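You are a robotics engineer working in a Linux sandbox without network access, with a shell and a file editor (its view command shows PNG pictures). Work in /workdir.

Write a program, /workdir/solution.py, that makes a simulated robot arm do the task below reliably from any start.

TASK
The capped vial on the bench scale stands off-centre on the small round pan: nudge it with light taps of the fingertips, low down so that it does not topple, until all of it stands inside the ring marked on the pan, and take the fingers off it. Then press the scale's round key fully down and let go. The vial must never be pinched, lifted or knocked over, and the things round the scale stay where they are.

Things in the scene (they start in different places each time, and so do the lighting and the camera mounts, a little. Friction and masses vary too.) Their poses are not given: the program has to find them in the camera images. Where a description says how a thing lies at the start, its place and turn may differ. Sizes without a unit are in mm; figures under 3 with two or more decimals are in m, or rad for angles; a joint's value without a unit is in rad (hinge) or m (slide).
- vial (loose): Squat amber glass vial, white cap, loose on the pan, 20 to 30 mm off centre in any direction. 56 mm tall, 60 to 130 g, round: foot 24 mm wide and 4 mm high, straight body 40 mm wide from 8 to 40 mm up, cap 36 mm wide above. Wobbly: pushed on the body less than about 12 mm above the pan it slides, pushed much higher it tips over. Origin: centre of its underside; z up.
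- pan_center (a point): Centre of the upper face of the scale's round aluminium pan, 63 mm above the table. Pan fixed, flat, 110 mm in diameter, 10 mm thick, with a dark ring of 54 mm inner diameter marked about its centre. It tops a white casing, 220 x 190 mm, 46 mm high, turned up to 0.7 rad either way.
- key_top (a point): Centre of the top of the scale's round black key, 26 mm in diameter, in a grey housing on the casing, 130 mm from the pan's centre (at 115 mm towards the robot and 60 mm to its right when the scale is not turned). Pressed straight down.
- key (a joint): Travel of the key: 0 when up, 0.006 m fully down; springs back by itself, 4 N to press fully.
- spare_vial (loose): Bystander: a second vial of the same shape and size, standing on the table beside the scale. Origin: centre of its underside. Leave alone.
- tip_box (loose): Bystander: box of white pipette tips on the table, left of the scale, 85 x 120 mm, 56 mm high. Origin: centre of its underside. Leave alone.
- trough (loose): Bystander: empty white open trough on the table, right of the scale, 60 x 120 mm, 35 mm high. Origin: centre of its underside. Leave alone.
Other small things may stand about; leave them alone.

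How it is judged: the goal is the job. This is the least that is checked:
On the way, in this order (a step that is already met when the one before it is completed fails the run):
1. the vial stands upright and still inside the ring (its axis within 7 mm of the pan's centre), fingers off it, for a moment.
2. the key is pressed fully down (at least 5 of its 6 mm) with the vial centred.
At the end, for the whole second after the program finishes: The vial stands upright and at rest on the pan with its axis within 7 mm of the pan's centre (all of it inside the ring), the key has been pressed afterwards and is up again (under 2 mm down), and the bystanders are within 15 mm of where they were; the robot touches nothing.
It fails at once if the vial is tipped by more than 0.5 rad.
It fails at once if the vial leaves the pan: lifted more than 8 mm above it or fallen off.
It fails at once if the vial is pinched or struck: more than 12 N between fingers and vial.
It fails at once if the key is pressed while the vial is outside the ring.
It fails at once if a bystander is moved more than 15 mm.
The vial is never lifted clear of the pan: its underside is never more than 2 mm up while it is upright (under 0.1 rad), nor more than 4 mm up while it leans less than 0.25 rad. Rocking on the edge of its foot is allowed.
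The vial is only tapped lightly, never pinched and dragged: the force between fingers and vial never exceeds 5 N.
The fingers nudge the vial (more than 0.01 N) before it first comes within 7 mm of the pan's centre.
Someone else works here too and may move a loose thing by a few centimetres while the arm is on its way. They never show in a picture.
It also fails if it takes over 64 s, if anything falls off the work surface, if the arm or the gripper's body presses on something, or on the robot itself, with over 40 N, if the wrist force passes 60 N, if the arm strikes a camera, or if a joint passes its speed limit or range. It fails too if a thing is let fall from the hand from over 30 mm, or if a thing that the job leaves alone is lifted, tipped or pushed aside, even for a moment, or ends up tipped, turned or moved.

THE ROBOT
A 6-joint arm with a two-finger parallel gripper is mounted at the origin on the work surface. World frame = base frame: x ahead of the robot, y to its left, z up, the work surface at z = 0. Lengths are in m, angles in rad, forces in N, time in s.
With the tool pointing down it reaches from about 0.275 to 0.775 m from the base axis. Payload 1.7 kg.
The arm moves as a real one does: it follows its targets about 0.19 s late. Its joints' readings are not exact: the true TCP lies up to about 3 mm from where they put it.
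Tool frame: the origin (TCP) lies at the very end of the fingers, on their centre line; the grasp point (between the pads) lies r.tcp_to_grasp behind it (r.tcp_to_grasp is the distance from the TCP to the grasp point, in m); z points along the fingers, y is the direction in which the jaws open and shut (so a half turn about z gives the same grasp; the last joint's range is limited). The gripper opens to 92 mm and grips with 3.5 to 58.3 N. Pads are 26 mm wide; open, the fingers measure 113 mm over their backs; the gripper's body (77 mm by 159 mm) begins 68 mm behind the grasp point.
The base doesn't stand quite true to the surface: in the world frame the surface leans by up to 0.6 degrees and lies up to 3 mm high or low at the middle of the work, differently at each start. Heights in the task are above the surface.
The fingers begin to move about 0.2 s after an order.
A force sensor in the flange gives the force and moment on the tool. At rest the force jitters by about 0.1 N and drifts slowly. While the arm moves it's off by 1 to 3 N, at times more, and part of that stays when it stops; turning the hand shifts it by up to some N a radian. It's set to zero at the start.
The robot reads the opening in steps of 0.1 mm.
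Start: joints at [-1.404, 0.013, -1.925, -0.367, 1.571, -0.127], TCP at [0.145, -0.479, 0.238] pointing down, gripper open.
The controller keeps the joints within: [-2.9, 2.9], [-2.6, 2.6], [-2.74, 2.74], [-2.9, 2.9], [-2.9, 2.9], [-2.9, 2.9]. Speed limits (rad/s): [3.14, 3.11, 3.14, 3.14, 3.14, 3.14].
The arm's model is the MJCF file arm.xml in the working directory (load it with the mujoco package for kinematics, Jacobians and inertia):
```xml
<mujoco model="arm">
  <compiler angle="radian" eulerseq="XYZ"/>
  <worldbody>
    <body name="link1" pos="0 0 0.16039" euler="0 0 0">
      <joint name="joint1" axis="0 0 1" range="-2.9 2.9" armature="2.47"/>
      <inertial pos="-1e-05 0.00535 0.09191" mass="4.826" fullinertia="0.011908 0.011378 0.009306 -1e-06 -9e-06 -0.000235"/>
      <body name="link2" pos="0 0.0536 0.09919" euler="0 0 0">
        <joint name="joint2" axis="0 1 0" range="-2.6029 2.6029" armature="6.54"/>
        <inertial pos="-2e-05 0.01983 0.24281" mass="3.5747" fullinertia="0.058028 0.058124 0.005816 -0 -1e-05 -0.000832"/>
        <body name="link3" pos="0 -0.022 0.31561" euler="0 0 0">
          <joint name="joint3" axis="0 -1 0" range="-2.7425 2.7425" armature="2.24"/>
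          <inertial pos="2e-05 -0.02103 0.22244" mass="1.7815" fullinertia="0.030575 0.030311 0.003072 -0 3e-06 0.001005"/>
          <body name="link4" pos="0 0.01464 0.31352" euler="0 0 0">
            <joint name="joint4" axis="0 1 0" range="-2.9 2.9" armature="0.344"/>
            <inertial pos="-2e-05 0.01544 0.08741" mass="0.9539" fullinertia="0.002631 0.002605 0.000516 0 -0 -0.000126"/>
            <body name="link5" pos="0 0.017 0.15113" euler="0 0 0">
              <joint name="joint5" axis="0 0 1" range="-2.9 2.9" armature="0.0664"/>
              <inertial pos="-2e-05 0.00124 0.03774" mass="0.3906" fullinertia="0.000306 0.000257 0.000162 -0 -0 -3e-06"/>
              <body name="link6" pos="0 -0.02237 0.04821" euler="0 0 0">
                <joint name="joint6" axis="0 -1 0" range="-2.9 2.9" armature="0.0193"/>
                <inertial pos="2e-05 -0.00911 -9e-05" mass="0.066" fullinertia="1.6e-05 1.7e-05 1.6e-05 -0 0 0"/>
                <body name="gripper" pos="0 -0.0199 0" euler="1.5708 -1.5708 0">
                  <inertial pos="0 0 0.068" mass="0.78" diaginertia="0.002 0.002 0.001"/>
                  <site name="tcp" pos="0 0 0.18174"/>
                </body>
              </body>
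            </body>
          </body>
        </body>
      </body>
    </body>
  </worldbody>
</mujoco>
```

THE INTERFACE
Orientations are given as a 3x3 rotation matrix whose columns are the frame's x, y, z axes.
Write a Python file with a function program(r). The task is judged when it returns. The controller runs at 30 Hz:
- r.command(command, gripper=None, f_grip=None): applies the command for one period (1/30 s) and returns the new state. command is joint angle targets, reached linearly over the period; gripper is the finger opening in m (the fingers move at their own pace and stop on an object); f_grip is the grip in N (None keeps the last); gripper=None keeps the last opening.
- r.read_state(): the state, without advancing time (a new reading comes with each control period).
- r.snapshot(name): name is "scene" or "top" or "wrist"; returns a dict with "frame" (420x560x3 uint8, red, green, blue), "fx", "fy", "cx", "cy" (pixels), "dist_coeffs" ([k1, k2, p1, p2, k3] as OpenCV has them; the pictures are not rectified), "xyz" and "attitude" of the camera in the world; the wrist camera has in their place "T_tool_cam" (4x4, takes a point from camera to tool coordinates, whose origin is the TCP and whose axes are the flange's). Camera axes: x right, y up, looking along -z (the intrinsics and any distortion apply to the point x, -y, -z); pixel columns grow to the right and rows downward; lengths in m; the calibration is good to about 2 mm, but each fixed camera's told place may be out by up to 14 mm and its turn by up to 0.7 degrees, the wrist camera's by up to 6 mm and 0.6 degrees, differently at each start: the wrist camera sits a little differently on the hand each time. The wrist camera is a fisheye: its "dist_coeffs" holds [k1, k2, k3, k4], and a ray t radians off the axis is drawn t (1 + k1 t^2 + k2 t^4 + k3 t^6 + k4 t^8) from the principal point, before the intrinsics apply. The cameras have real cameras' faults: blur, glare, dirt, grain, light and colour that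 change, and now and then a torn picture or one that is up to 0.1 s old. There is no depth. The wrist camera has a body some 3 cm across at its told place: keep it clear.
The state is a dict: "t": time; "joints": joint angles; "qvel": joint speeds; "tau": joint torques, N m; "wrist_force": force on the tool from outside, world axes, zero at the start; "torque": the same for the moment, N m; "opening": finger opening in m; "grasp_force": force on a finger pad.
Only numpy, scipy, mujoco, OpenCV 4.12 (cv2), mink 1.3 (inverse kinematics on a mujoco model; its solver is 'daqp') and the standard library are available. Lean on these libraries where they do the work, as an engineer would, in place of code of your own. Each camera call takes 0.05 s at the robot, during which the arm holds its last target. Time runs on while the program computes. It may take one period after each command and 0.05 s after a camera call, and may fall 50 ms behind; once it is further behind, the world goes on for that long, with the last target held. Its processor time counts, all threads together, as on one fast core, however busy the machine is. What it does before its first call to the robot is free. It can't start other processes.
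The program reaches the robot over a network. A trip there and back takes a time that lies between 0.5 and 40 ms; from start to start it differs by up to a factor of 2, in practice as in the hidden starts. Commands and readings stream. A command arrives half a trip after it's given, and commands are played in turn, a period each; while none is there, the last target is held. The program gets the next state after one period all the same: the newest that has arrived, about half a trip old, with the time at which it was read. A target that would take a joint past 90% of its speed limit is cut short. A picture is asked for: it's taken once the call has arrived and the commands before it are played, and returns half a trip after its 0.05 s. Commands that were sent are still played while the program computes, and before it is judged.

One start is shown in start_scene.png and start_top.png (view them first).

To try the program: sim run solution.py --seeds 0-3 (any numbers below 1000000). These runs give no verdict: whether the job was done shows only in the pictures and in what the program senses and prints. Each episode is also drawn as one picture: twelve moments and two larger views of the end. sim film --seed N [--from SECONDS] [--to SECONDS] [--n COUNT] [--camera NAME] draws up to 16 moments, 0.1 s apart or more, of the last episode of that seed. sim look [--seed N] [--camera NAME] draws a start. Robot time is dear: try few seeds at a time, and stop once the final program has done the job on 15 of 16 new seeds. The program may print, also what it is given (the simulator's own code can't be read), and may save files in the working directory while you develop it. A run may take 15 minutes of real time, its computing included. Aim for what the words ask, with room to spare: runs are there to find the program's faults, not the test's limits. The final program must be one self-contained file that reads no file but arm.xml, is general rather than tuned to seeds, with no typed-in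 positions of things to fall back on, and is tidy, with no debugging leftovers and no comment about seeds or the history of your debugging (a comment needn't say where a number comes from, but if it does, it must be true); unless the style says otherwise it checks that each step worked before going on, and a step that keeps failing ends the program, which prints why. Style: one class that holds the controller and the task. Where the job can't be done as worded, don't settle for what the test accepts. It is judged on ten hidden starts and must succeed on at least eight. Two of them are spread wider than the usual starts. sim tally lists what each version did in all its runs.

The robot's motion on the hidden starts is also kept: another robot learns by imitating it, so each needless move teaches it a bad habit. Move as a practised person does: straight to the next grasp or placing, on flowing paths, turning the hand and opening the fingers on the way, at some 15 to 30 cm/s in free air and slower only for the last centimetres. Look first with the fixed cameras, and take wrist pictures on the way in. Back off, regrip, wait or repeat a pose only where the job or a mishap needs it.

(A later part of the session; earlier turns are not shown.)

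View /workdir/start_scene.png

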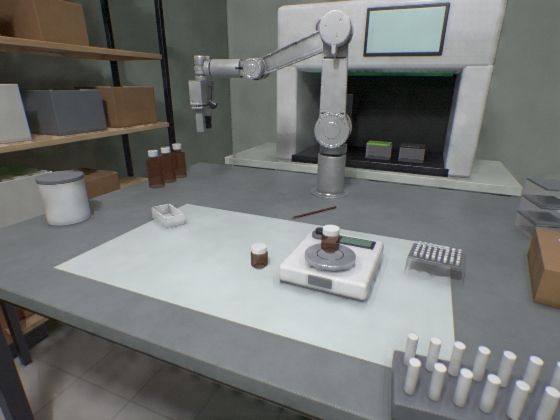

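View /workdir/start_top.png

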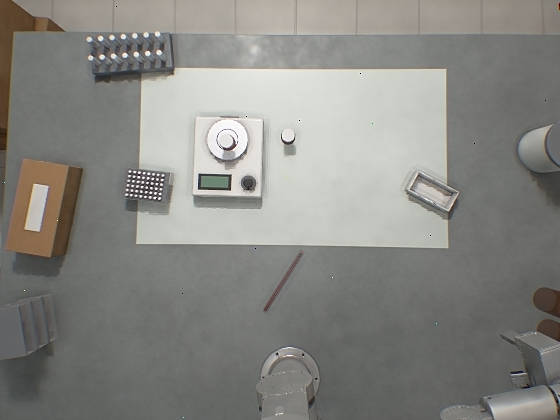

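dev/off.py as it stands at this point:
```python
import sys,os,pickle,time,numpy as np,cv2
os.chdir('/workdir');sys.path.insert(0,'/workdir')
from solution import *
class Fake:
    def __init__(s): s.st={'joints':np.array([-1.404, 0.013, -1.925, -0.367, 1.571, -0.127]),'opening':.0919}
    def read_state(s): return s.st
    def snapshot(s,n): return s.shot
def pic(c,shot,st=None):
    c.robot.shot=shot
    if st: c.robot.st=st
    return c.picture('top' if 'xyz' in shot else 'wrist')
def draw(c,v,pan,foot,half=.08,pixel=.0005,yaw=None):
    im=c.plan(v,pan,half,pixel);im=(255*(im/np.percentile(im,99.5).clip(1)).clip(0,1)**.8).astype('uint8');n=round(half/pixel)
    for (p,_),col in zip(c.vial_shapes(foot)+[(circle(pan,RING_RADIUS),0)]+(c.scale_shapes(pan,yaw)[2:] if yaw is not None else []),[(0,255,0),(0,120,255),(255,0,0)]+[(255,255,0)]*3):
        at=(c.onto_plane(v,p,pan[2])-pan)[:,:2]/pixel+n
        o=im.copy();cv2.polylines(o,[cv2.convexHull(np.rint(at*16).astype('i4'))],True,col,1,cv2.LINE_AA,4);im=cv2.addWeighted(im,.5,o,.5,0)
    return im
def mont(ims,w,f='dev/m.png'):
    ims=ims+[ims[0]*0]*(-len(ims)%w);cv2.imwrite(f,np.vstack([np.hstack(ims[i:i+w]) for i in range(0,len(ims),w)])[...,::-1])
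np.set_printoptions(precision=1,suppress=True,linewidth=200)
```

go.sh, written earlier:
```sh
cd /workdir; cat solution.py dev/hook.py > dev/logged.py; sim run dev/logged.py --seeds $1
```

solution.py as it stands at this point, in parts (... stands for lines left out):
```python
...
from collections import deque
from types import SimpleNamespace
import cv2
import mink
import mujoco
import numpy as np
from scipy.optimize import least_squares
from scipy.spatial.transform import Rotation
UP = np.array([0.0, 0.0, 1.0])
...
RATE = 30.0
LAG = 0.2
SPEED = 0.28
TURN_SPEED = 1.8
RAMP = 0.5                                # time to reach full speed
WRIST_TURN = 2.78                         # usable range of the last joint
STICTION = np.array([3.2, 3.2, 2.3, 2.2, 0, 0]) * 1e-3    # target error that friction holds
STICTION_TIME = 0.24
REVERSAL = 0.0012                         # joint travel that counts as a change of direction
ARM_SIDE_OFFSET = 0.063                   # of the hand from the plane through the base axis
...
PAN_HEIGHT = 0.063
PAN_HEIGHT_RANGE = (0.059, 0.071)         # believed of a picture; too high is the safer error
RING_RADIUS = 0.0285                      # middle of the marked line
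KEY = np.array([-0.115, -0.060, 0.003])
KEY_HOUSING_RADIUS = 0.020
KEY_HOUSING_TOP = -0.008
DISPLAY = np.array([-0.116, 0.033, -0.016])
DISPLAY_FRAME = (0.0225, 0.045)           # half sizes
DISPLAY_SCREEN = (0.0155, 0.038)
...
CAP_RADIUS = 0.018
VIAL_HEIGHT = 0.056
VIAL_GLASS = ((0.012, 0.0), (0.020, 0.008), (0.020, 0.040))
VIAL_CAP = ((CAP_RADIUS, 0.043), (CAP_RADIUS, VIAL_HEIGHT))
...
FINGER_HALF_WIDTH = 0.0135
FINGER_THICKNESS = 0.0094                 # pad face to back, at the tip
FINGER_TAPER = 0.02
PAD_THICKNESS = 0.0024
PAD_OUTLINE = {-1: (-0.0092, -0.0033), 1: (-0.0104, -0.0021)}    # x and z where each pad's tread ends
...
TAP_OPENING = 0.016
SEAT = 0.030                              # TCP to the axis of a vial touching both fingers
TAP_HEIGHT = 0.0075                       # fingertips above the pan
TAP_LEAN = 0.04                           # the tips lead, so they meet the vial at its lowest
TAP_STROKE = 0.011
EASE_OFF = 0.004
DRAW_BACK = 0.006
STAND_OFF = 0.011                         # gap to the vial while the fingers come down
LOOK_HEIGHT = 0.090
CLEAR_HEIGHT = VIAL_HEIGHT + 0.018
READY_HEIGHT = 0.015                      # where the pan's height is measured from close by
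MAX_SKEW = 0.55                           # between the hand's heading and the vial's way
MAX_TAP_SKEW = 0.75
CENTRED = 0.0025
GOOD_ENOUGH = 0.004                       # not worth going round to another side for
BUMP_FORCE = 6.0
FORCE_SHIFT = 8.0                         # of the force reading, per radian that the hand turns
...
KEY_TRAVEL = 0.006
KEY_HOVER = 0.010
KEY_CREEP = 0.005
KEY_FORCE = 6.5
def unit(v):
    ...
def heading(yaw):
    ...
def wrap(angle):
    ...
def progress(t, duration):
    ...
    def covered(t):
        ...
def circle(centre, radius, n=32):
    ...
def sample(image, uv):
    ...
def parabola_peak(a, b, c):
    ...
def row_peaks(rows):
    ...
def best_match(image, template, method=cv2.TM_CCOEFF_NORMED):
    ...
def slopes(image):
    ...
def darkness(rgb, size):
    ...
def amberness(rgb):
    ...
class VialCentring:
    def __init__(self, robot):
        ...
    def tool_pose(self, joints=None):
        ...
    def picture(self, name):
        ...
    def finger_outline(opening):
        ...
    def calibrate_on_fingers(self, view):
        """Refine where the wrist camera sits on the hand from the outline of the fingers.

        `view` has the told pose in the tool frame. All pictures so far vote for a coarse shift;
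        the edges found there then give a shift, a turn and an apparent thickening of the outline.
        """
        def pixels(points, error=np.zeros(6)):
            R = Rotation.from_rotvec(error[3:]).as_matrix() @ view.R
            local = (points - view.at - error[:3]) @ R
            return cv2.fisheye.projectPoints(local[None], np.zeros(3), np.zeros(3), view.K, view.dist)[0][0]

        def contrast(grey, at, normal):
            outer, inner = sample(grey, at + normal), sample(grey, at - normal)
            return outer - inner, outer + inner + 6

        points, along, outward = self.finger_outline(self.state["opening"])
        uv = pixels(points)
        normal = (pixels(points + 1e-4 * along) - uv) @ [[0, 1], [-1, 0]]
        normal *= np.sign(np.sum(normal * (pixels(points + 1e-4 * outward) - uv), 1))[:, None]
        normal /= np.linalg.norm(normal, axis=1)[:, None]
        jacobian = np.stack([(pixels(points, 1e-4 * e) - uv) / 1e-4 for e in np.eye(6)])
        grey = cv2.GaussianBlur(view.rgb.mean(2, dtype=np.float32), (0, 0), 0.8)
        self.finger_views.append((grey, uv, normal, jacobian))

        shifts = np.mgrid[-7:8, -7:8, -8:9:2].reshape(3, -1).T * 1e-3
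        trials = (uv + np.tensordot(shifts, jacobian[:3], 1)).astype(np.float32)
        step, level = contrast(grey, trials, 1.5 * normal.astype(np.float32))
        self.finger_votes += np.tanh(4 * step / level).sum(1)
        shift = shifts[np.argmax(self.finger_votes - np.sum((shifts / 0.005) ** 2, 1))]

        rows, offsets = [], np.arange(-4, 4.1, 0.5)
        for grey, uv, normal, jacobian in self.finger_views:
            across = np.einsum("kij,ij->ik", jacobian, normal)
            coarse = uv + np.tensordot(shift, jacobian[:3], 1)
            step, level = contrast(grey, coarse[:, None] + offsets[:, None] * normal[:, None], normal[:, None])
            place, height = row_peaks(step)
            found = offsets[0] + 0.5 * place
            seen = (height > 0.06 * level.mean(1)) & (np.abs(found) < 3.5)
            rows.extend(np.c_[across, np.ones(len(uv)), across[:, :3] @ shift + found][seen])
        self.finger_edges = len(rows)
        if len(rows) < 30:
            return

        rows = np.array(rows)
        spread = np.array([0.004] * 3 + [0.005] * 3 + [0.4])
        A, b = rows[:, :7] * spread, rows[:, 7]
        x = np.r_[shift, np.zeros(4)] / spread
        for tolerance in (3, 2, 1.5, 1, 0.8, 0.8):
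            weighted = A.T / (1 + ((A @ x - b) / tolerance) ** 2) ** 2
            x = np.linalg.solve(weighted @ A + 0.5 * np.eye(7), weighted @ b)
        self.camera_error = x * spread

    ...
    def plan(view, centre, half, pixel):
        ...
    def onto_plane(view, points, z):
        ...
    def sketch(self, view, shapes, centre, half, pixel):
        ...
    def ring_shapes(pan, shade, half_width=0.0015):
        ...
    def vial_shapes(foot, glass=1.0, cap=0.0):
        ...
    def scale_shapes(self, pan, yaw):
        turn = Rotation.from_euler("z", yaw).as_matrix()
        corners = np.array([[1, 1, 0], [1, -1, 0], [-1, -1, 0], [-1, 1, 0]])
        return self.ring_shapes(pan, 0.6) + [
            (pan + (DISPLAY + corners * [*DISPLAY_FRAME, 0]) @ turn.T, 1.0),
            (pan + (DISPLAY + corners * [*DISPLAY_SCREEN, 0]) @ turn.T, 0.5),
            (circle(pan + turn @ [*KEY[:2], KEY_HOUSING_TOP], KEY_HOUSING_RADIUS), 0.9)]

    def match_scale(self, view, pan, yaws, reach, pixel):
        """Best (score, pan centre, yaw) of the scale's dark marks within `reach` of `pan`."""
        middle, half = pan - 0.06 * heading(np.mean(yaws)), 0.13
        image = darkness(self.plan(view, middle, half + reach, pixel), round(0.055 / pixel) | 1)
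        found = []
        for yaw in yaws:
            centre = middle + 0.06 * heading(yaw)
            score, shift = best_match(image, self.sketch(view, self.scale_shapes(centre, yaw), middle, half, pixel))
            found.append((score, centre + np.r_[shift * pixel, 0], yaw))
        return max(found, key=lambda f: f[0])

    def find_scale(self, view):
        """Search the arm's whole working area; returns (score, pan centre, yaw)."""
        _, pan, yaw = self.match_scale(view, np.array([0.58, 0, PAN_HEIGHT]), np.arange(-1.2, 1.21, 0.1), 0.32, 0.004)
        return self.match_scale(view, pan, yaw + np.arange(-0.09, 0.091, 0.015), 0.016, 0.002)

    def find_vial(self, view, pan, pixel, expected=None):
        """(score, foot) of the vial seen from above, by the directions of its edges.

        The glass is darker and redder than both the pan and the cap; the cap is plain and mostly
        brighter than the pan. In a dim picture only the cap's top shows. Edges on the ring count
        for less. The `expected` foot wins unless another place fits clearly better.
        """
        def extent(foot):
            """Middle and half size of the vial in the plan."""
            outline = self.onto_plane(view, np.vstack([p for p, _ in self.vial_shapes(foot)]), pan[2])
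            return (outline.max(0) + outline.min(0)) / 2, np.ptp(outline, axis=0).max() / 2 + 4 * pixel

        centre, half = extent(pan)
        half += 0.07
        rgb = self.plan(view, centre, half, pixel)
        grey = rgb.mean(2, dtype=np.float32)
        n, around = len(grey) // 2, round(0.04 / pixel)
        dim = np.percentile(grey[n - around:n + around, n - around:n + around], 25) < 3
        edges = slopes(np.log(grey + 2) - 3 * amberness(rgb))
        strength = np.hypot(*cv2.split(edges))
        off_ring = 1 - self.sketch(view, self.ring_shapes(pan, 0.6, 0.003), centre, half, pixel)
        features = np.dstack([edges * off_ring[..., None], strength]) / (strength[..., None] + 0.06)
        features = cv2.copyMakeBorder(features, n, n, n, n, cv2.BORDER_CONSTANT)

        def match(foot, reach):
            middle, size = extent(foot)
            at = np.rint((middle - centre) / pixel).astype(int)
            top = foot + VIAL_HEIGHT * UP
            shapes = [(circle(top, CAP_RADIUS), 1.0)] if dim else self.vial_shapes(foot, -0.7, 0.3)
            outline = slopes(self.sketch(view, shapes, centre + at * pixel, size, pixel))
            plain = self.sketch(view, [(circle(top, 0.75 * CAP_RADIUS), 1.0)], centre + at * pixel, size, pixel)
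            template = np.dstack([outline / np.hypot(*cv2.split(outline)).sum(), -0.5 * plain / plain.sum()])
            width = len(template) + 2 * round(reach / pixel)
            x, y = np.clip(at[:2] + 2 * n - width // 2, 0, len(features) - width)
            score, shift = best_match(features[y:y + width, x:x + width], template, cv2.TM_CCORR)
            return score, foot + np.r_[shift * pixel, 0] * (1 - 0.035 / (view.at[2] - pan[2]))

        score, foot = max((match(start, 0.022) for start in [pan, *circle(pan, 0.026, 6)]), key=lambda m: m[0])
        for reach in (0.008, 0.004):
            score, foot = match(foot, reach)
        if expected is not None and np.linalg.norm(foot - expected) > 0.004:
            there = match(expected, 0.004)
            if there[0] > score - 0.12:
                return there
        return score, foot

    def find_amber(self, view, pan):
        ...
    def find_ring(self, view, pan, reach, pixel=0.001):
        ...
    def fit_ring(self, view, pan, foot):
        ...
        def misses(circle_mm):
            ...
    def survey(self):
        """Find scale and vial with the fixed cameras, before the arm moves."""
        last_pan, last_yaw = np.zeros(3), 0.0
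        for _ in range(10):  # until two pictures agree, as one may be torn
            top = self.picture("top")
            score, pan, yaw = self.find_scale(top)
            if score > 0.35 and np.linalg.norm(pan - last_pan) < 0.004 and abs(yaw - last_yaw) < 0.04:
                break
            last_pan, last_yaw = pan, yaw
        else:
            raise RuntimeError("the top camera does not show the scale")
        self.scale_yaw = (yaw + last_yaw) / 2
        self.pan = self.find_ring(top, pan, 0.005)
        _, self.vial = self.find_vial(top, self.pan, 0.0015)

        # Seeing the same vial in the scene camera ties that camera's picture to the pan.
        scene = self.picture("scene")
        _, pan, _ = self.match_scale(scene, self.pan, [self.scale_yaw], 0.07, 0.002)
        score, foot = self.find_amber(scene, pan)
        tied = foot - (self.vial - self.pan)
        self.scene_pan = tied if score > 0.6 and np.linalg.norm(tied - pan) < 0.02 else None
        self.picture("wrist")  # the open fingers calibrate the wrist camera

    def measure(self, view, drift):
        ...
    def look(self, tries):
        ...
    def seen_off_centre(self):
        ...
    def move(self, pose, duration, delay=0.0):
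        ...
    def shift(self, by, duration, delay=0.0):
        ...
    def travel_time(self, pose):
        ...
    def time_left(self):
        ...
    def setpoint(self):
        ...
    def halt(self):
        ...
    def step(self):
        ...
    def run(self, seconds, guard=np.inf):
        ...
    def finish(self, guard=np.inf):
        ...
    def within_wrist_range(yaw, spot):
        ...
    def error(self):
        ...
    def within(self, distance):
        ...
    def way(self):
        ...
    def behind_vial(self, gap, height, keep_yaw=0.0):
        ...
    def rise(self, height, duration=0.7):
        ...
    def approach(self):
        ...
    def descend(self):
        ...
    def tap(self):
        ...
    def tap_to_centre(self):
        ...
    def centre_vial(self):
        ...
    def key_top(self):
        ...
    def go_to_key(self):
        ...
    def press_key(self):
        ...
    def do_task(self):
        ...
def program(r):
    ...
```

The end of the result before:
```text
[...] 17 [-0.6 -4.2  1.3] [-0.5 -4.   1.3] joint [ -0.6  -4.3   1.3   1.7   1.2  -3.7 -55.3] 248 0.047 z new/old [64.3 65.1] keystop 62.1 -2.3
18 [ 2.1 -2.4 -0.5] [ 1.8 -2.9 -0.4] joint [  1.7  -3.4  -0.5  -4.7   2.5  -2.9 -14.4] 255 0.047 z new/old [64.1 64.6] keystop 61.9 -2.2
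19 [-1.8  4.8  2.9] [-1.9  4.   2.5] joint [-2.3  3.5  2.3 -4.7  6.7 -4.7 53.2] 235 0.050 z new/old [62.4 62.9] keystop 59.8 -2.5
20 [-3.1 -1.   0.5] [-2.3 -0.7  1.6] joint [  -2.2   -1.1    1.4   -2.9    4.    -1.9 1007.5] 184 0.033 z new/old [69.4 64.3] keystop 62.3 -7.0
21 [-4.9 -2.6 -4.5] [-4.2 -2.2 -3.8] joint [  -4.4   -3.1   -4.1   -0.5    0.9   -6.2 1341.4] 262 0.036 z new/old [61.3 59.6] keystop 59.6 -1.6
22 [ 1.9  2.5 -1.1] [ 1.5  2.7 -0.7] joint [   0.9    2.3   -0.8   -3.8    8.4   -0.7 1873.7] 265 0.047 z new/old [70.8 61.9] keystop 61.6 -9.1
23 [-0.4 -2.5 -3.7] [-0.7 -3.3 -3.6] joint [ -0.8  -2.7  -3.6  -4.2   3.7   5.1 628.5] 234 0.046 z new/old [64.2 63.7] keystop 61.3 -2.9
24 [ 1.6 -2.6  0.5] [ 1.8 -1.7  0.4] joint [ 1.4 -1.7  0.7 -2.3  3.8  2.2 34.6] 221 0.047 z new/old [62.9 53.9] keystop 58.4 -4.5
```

```bash
cd /workdir/dev; cat > t12.py <<'E'
from off import *
rng=np.random.default_rng(0);E=[];TT=[]
for k in [4,5,6,9,12,13,14,16,17,18,19,23,24]:
    R=pickle.load(open(f'dev/r{k}.pkl','rb'));P=[p for p in R['pics'] if p['name']=='wrist'][:3]
    def cal(f):
        c=VialCentring(Fake())
        for p in P:
            c.opening=p['state']['opening'];s=dict(p['shot']);s['frame']=f(s['frame']);t=time.process_time();pic(c,s,p['state']);TT.append(time.process_time()-t)
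        return c.camera_error[:3]*1e3
    ref=cal(lambda a:a)
    for n in range(8):
        def f(a):
            m=cv2.resize(rng.uniform(.3,1.3,(5,6)).astype('f4'),(560,420),interpolation=cv2.INTER_CUBIC)[...,None]
            b=a*m/a.mean()*rng.uniform(12,60)-rng.uniform(0,14)+rng.normal(0,.7,a.shape)
            return b.clip(0,255).astype('u1')
        E.append(cal(f)-ref)
E=np.abs(E);print(np.percentile(E,[50,95,100],axis=0),np.median(TT)*1e3)
E
python t12.py; sh go.sh 101,107 | cut -c1-160
```

```text
[[0.1 0.2 0.1]
 [0.5 0.6 0.4]
 [0.8 1.  0.6]] 50.40662300000065
seed 101: ran (12.48 s, 0.16 s of it while the program computed)
  peaks (forces smoothed over 0.04 s; joint_speed as a share of its limit): {'wrist_N': 19.8, 'joint_speed': 0.35}
  printed:
    survey [618.  82.  63.] [ 7.8 -3.8  0. ] 0.13 True
    3.75 n1 pan [620.   86.7  63. ] off [ 7.6 -3.9] tool [41.7 -5.5 99.4] yaw 2.68 [ 1.5 -2.5  0.5] 154 
    5.05 n1 pan [618.8  85.8  62.7] off [ 8.  -4.5] tool [41.4  1.6 16.4] yaw 2.68 [ 1.3 -1.8  0.7] 237 
       tap True z 7.3..8.6 F 1.5
    6.47 n1 pan [618.6  85.6  62.7] off [-0.3 -0.3] tool [34.2  0.5  7.4] yaw 2.68 [ 1.3 -1.8  0.7] 237 
    scene check 0.91 [ 0.9 -0.   0. ]
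    key stop -3.7 peak 15.6 t 1.8 6.4:-0.4 2.6:0.2 0.9:1.3 0.3:0.7 0.0:1.5 -0.5:1.6 -1.0:2.2 -1.5:2.5 -2.0:3.0 -2.5:3.6 -3.0:3.5 -3.5:6.7 -3.6:13.9
    Done: the vial is about 0.4 mm from the centre after 1 tap(s), and the key has been pressed.
    saved 25
seed 107: ran (12.95 s, 0.06 s of it while the program computed)
  peaks (forces smoothed over 0.04 s; joint_speed as a share of its limit): {'wrist_N': 22.82, 'joint_speed': 0.23}
  printed:
    survey [553.   1.  63.] [-7.9 17.8  0. ] 0.35 True
    3.42 n1 pan [560.2  15.1  63. ] off [-8.2 17.1] tool [ 31.4  12.6 100.4] yaw -1.15 [-0.5 -2.7 -3.9] 159 
    4.67 n1 pan [559.2  13.9  64.1] off [-8.6 17.5] tool [41.2 -2.  15. ] yaw -1.15 [-0.5 -2.5 -3.9] 229 
       tap True z 6.7..8.1 F 1.2
    6.04 n1 pan [559.   14.1  64.1] off [-3.7  7.8] tool [34.8  0.6  7.1] yaw -1.15 [-0.5 -2.5 -3.9] 229 
       tap True z 6.6..8.7 F 1.5
    7.12 n1 pan [558.9  14.1  64.1] off [ 0.3 -0.5] tool [34.6  0.6  7.1] yaw -1.15 [-0.5 -2.5 -3.9] 229 
    scene check 0.89 [ 0.  -0.2  0. ]
    key stop -2.8 peak 19.1 t 1.6 6.5:0.1 2.7:1.3 1.0:2.4 0.4:2.5 -0.0:3.3 -0.6:3.5 -1.1:3.6 -1.5:3.8 -2.0:4.1 -2.5:4.0 -2.7:15.1
    Done: the vial is about 0.6 mm from the centre after 2 tap(s), and the key has been pressed.
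    saved 26
seed 101 drawn, picture: /workdir/pics/film_47_101.png
seed 107 drawn, picture: /workdir/pics/film_47_107.png
2 run
```

```bash
cd /workdir/dev; cat > t13.py <<'E'
from off import *
import cProfile,pstats
R=pickle.load(open('dev/r25.pkl','rb'));P=[p for p in R['pics'] if p['name']=='wrist'][:3]
def go():
    for _ in range(10):
        c=VialCentring(Fake())
        for p in P: c.opening=p['state']['opening'];v=pic(c,p['shot'],p['state'])
    print(c.camera_error*1e3)
cProfile.run('go()','/tmp/pr');pstats.Stats('/tmp/pr').sort_stats('tottime').print_stats(6)
E
python t13.py | tail -14; cd ..; python - <<'E'
s=open('solution.py').read()
a='''        trials = (uv + np.tensordot(shifts, jacobian[:3], 1)).astype(np.float32)
        step, level = contrast(grey, trials, 1.5 * normal.astype(np.float32))
'''
assert a in s
s=s.replace(a,'''        trials = np.einsum("sk,kij->sij", shifts.astype(np.float32), jacobian[:3].astype(np.float32))
        step, level = contrast(grey, trials + uv.astype(np.float32), 1.5 * normal.astype(np.float32))
''')
open('solution.py','w').write(s)
E
cd dev; python t13.py | tail -14; python t12.py
```

```text
         30231 function calls (30216 primitive calls) in 0.615 seconds

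   Ordered by: internal time
   List reduced from 212 to 6 due to restriction <6>

   ncalls  tottime  percall  cumtime  percall filename:lineno(function)
      542    0.165    0.000    0.165    0.000 {method 'reduce' of 'numpy.ufunc' objects}
      180    0.107    0.001    0.107    0.001 {remap}
       30    0.064    0.002    0.548    0.018 /workdir/solution.py:230(calibrate_on_fingers)
       90    0.032    0.000    0.150    0.002 /workdir/solution.py:241(contrast)
      740    0.029    0.000    0.029    0.000 {method 'astype' of 'numpy.ndarray' objects}


         29721 function calls (29706 primitive calls) in 0.520 seconds

   Ordered by: internal time
   List reduced from 212 to 6 due to restriction <6>

   ncalls  tottime  percall  cumtime  percall filename:lineno(function)
      542    0.153    0.000    0.153    0.000 {method 'reduce' of 'numpy.ufunc' objects}
      180    0.092    0.001    0.092    0.001 {remap}
       30    0.043    0.001    0.463    0.015 /workdir/solution.py:230(calibrate_on_fingers)
       90    0.034    0.000    0.138    0.002 /workdir/solution.py:241(contrast)
       30    0.018    0.001    0.018    0.001 {GaussianBlur}
       90    0.017    0.000    0.017    0.000 {built-in method numpy._core._multiarray_umath.c_einsum}


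[[0.1 0.2 0.1]
 [0.5 0.6 0.4]
 [0.8 1.  0.6]] 14.474058999999873
```

```bash
cd /workdir; (sim run solution.py --seeds 200-203; sim run solution.py --seeds 204-207) | grep -v -e printed -e drawn
```

```text
seed 200: ran (13.23 s)
  peaks (forces smoothed over 0.04 s; joint_speed as a share of its limit): {'wrist_N': 18.97, 'joint_speed': 0.35}
    Done: the vial is about 0.8 mm from the centre after 2 tap(s), and the key has been pressed.
seed 201: ran (12.49 s, 0.06 s of it while the program computed)
  peaks (forces smoothed over 0.04 s; joint_speed as a share of its limit): {'wrist_N': 18.57, 'joint_speed': 0.31}
    Done: the vial is about 0.4 mm from the centre after 1 tap(s), and the key has been pressed.
seed 202: ran (13.07 s, 0.23 s of it while the program computed)
  peaks (forces smoothed over 0.04 s; joint_speed as a share of its limit): {'wrist_N': 20.03, 'joint_speed': 0.23}
    Done: the vial is about 0.4 mm from the centre after 2 tap(s), and the key has been pressed.
seed 203: ran (13.2 s)
  peaks (forces smoothed over 0.04 s; joint_speed as a share of its limit): {'wrist_N': 20.99, 'joint_speed': 0.35}
    Done: the vial is about 0.3 mm from the centre after 2 tap(s), and the key has been pressed.
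4 run
seed 204: ran (12.85 s)
  peaks (forces smoothed over 0.04 s; joint_speed as a share of its limit): {'wrist_N': 0.94, 'joint_speed': 0.28}
    Stopped: the wrist camera does not show the ring and the vial.
seed 205: ran (11.47 s, 0.05 s of it while the program computed)
  peaks (forces smoothed over 0.04 s; joint_speed as a share of its limit): {'wrist_N': 22.6, 'joint_speed': 0.33}
    Done: the vial is about 0.2 mm from the centre after 1 tap(s), and the key has been pressed.
seed 206: ran (12.54 s, 0.05 s of it while the program computed)
  peaks (forces smoothed over 0.04 s; joint_speed as a share of its limit): {'wrist_N': 20.69, 'joint_speed': 0.22}
    Done: the vial is about 1.0 mm from the centre after 2 tap(s), and the key has been pressed.
seed 207: ran (11.96 s, 0.12 s of it while the program computed)
  peaks (forces smoothed over 0.04 s; joint_speed as a share of its limit): {'wrist_N': 20.84, 'joint_speed': 0.32}
    Done: the vial is about 0.6 mm from the centre after 2 tap(s), and the key has been pressed.
4 run
```

```bash
cd /workdir; sh dev/go.sh 204 | cut -c1-160; cd dev; cat > t14.py <<'E'
from off import *
R=pickle.load(open(f'dev/r{sys.argv[1]}.pkl','rb'));c=VialCentring(Fake());P=[p for p in R['pics'] if p['name']=='wrist' and p['state']['t']>2]
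t=SimpleNamespace(**R['pics'][0]['view']);s,pan,yaw=c.find_scale(t);pan=c.find_ring(t,pan,.005);sv,f0=c.find_vial(t,pan,.0015);ims=[draw(c,t,pan,f0,.15,.001,yaw)];print(s,sv)
for i,p in enumerate(P[:50]):
    v=SimpleNamespace(**p['view']);pp=c.find_ring(v,pan,.055);sv,f=c.find_vial(v,pp,.001,pp+f0-pan);r=c.fit_ring(v,pp,f)
    if i<17: print(i,f"{sv:.2f}",pp*1e3,r and (r[0][:2]*1e3,np.array(r[1:])*1e3),(f-(r[0] if r else pp))[:2]*1e3,v.rgb.mean().round(1));ims.append(draw(c,v,pp,f,.075,.0005))
mont(ims,6)
E
python t14.py 27
```

View /workdir/dev/m.png

```text
seed 204: ran (13.46 s, 0.4 s of it while the program computed)
  peaks (forces smoothed over 0.04 s; joint_speed as a share of its limit): {'wrist_N': 0.96, 'joint_speed': 0.3}
  printed:
    survey [630. 264.  63.] [-22.9  39.1   0. ] -0.73 False
    12.13 n50 pan [630.1 263.9  63. ] off [-22.9  39.1] tool [41.  -0.1 90.1] yaw -1.04 [ 0.4  0.6 -3.7] 176 FAILED
    Stopped: the wrist camera does not show the ring and the vial.
    saved 27
seed 204 drawn, picture: /workdir/pics/film_56_204.png
1 run
0.48412176966667175 0.05355675518512726
0 0.04 [631.7 199.6  63. ] None [ 24.4 -27.5] 0.5
1 0.14 [606.8 223.1  63. ] None [ -1.7 -36.6] 6.7
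2 0.00 [670.4 301.2  63. ] None [-29.1  37.8] 0.0
3 -0.11 [617.9 305.5  63. ] None [-33.4  34.8] 2.8
4 -0.09 [618.  308.5  63. ] None [-33.4  40.8] 2.8
5 -0.08 [618.1 309.2  63. ] None [-33.4  40.8] 2.8
6 0.00 [579.4 247.3  63. ] None [-27.1  36.3] 0.1
7 -0.09 [618.1 302.2  63. ] None [-33.4  38.5] 2.8
8 0.10 [610.3 221.2  63. ] None [ -7.8 -33.7] 6.3
9 -0.10 [618.  297.4  63. ] None [-33.4  40.8] 2.1
10 -0.02 [612.4 202.1  63. ] None [-30.8  33.9] 0.4
11 0.06 [594.5 207.4  63. ] None [ -2.6 -21.5] 1.0
12 -0.09 [618.  303.3  63. ] None [-33.4  37.7] 2.8
13 -0.01 [618.2 307.   63. ] None [-37.9  13. ] 2.9
14 0.09 [610.  221.2  63. ] None [ -4.9 -36.5] 8.1
15 0.09 [602.8 224.4  63. ] None [  0.2 -36.5] 9.7
16 0.02 [680.  204.1  63. ] None [-28.9 -32.3] 0.7
```

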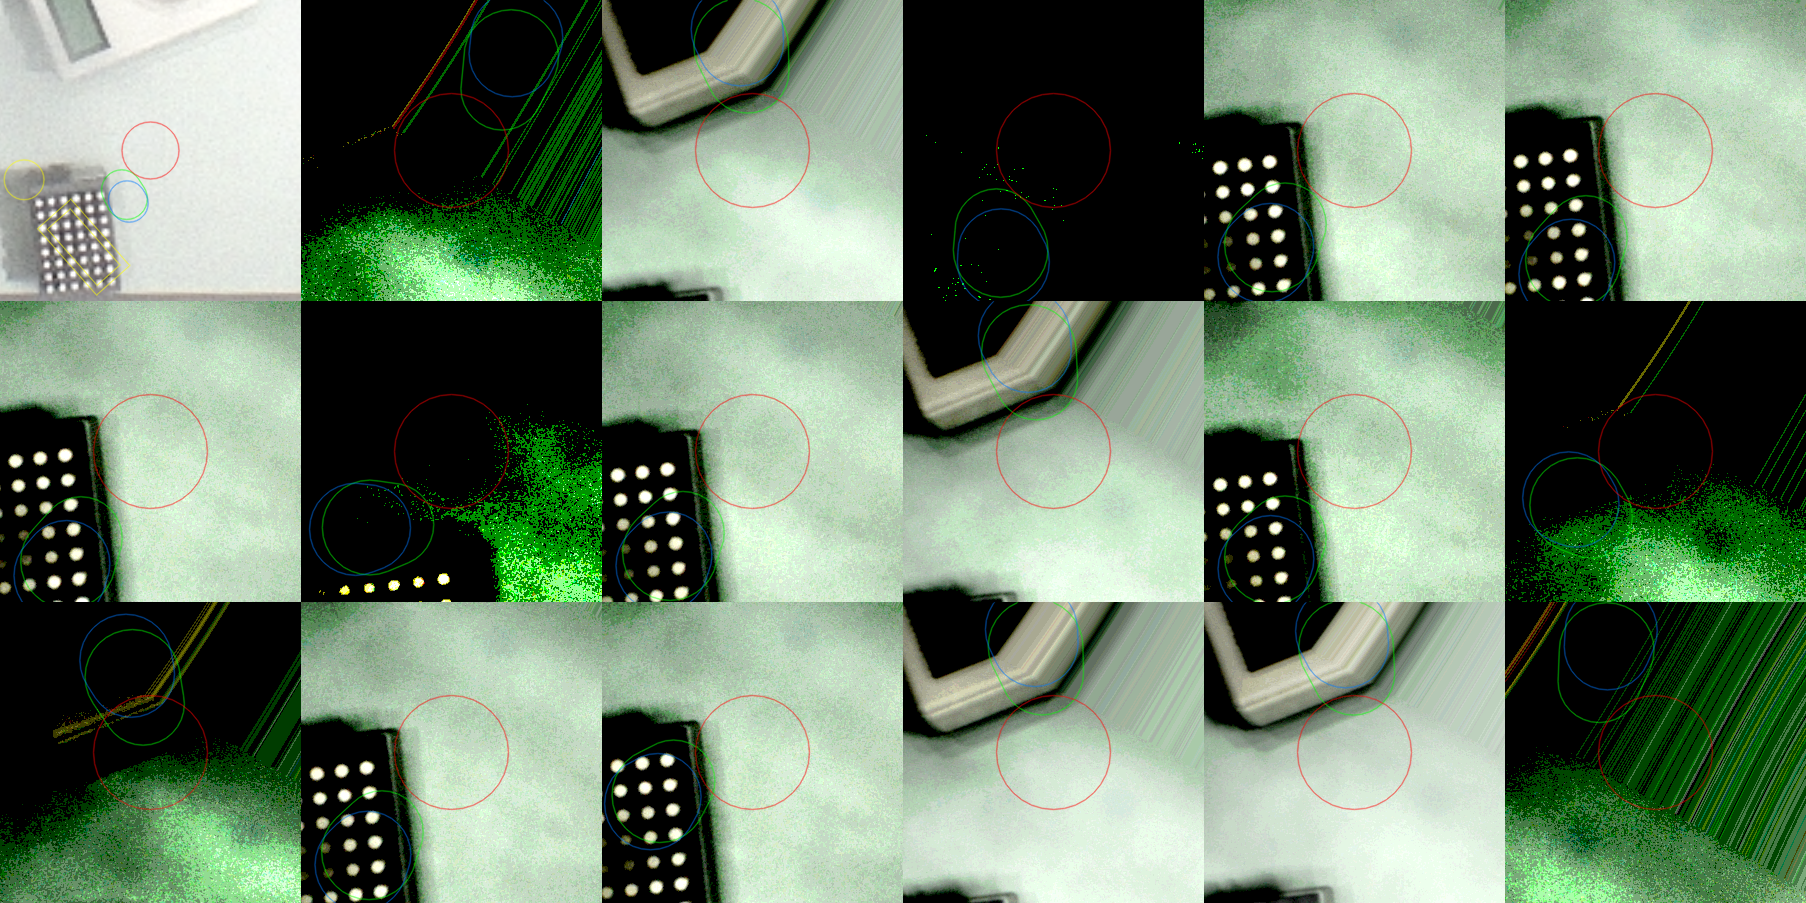

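```bash
cd /workdir; python - <<'E'
s=open('solution.py').read()
def rep(a,b):
    global s
    assert a in s,a
    s=s.replace(a,b)
def between(a,b,new):
    global s
    i=s.index(a);j=s.index(b,i);s=s[:i]+new+s[j:]
between("    def match_scale","    def find_vial",'''    def match_scale(self, view, pan, yaws, reach, pixel, ignore=()):
        """Best (pan centre, yaw) of the scale's dark marks within `reach` of `pan`, blind to the shapes `ignore`."""
        middle, half = pan - 0.06 * heading(np.mean(yaws)), 0.13
        image = darkness(self.plan(view, middle, half + reach, pixel), round(0.055 / pixel) | 1)
        image *= 1 - self.sketch(view, ignore, middle, half + reach, pixel)
        found = []
        for yaw in yaws:
            centre = middle + 0.06 * heading(yaw)
            score, shift = best_match(image, self.sketch(view, self.scale_shapes(centre, yaw), middle, half, pixel))
            found.append((score, centre + np.r_[shift * pixel, 0], yaw))
        return max(found, key=lambda f: f[0])[1:]

    def find_scale(self, view):
        """(pan centre, yaw, vial's foot) from a search of the arm's whole working area, or None.

        Other things can resemble the scale's marks, so a match counts only with a vial on its pan.
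        """
        area, ignore, found = np.array([0.58, 0, PAN_HEIGHT]), [], []
        for _ in range(5):
            pan, yaw = self.match_scale(view, area, np.arange(-1.2, 1.21, 0.1), 0.32, 0.004, ignore)
            pan, yaw = self.match_scale(view, pan, yaw + np.arange(-0.09, 0.091, 0.015), 0.016, 0.002)
            pan = self.find_ring(view, pan, 0.005)
            score, foot = self.find_vial(view, pan, 0.0015)
            found.append((score, pan, yaw, foot))
            if score > 0.4:
                break
            ignore.append((circle(pan + Rotation.from_euler("z", yaw).apply(DISPLAY), 0.06), 1.0))
        score, *best = max(found, key=lambda f: f[0])
        return best if score > 0.25 else None

''')
between("        last_pan, last_yaw = np.zeros","        # Seeing the same",'''        last = None
        for _ in range(10):  # until two pictures agree, as one may be torn
            found = self.find_scale(self.picture("top"))
            if found and last and np.linalg.norm(found[0] - last[0]) < 0.004 and abs(found[1] - last[1]) < 0.04:
                break
            last = found or last
        else:
            raise RuntimeError("the top camera does not show the scale with the vial on it")
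        self.pan, self.scale_yaw, self.vial = found

''')
rep("_, pan, _ = self.match_scale(scene","pan, _ = self.match_scale(scene")
open('solution.py','w').write(s)
E
for s in $(seq 300 339); do sim look --seed $s --camera top; done | tail -1; cd dev; cat > t15.py <<'E'
from off import *
import glob
c=VialCentring(Fake());ims=[];base=pickle.load(open('dev/s0.pkl','rb'))['top'];V=[]
V.append(('r27',SimpleNamespace(**pickle.load(open('dev/r27.pkl','rb'))['pics'][0]['view'])))
for f in sorted(glob.glob('pics/look_*.png'),key=lambda f:int(f[10:-4])):
    if f.endswith('look_2.png'):continue
    s=dict(base);s['frame']=np.ascontiguousarray(cv2.imread(f)[...,::-1]);V.append((f[10:-4],pic(c,s)))
fv=c.find_vial;sc=[]
def w(*a): r=fv(*a);sc.append(round(r[0],2));return r
c.find_vial=w
for n,v in V:
    sc.clear();r=c.find_scale(v);print(n,sc,r and (r[0][:2]*1e3,round(float(r[1]),2),round(float(np.linalg.norm(r[2]-r[0])*1e3))))
    if r: ims.append(draw(c,v,r[0],r[2],.15,.0015,r[1]))
mont(ims,9)
E
python t15.py
```

View /workdir/dev/m.png

```text
picture: /workdir/pics/look_54.png
r27 [0.05, 0.47] (array([654.4,  47. ]), -0.4, 15)
1 [0.58] (array([549.6,   3.4]), 0.65, 16)
3 [0.5] (array([680.1,  -1.3]), -0.61, 22)
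4 [0.54] (array([652.5, -31.6]), 0.07, 12)
5 [0.58] (array([651.1, -76.6]), -0.63, 11)
6 [0.6] (array([681.3, -61.2]), -0.3, 22)
7 [0.6] (array([ 685.2, -119.9]), -0.2, 26)
8 [0.49] (array([716.7,  78.6]), -0.43, 14)
9 [0.46] (array([574.5, 128.5]), 0.37, 13)
10 [0.61] (array([637.8,  53.8]), 0.4, 7)
11 [0.58] (array([648.3, -92.7]), -0.53, 12)
12 [0.56] (array([647.3,  64.5]), -0.68, 12)
13 [0.49] (array([677.8,  64. ]), -0.47, 15)
14 [0.48] (array([657.3, 170.7]), -0.33, 11)
15 [0.56] (array([698.8, 100.9]), -0.34, 9)
16 [0.54] (array([620.9, -42.1]), 0.6, 14)
17 [0.54] (array([560.7, -70.1]), 0.1, 12)
18 [0.58] (array([ 639.1, -131.2]), -0.33, 10)
19 [0.65] (array([581.1,  52.7]), 0.19, 23)
20 [0.61] (array([583.3,  58.1]), 0.03, 21)
21 [0.43] (array([511.9, -48.9]), 0.5, 12)
22 [0.67] (array([535.7,  38.7]), 0.57, 23)
23 [0.62] (array([729.8, -44.3]), 0.0, 18)
24 [0.57] (array([ 507.8, -149.4]), 0.16, 29)
25 [0.54] (array([568. ,  56.6]), 0.26, 10)
26 [0.51] (array([618. , -27.7]), 0.26, 13)
27 [0.61] (array([695.1,  32.1]), -0.7, 28)
28 [0.6] (array([695.2,   1.2]), -0.14, 15)
29 [0.51] (array([670.2,  -9.5]), 0.12, 15)
30 [0.44] (array([536.8, -13.2]), 0.32, 10)
31 [0.49] (array([607.2,  24.1]), -0.01, 12)
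32 [0.63] (array([648.3, -52.2]), 0.4, 14)
33 [0.65] (array([667.2, -41.2]), -0.54, 18)
34 [0.56] (array([601.1, -50.8]), -0.31, 15)
35 [0.46] (array([698.3,  10.5]), 0.16, 16)
36 [0.62] (array([636. , -24.2]), 0.27, 14)
37 [0.64] (array([660.5,  -1.1]), -0.34, 19)
38 [0.58] (array([681.1, -51. ]), 0.32, 8)
39 [0.47] (array([557.1, 107.1]), -0.25, 10)
40 [0.65] (array([669.2,  56.5]), 0.2, 6)
41 [0.53] (array([495.9, -89.6]), 0.62, 9)
42 [0.56] (array([651.1,  24.1]), -0.5, 8)
43 [0.65] (array([696.9,  22.6]), 0.22, 17)
44 [0.49] (array([ 576.5, -142.2]), 0.67, 13)
45 [0.64] (array([638.5, 110. ]), -0.35, 18)
46 [0.52] (array([650.1, -51.2]), -0.27, 9)
47 [0.56] (array([562.5,  24.2]), 0.22, 8)
48 [0.64] (array([558.6, -58.6]), 0.39, 27)
49 [0.61] (array([ 577.4, -124.1]), -0.28, 7)
50 [0.49] (array([673.4,  17.6]), -0.17, 16)
51 [0.56] (array([695.2, -79.3]), -0.63, 16)
52 [0.49] (array([634.2,  21.2]), 0.57, 13)
53 [0.48] (array([580.9, 122.4]), 0.1, 10)
54 [0.45] (array([620.7, 182.9]), 0.46, 15)
```

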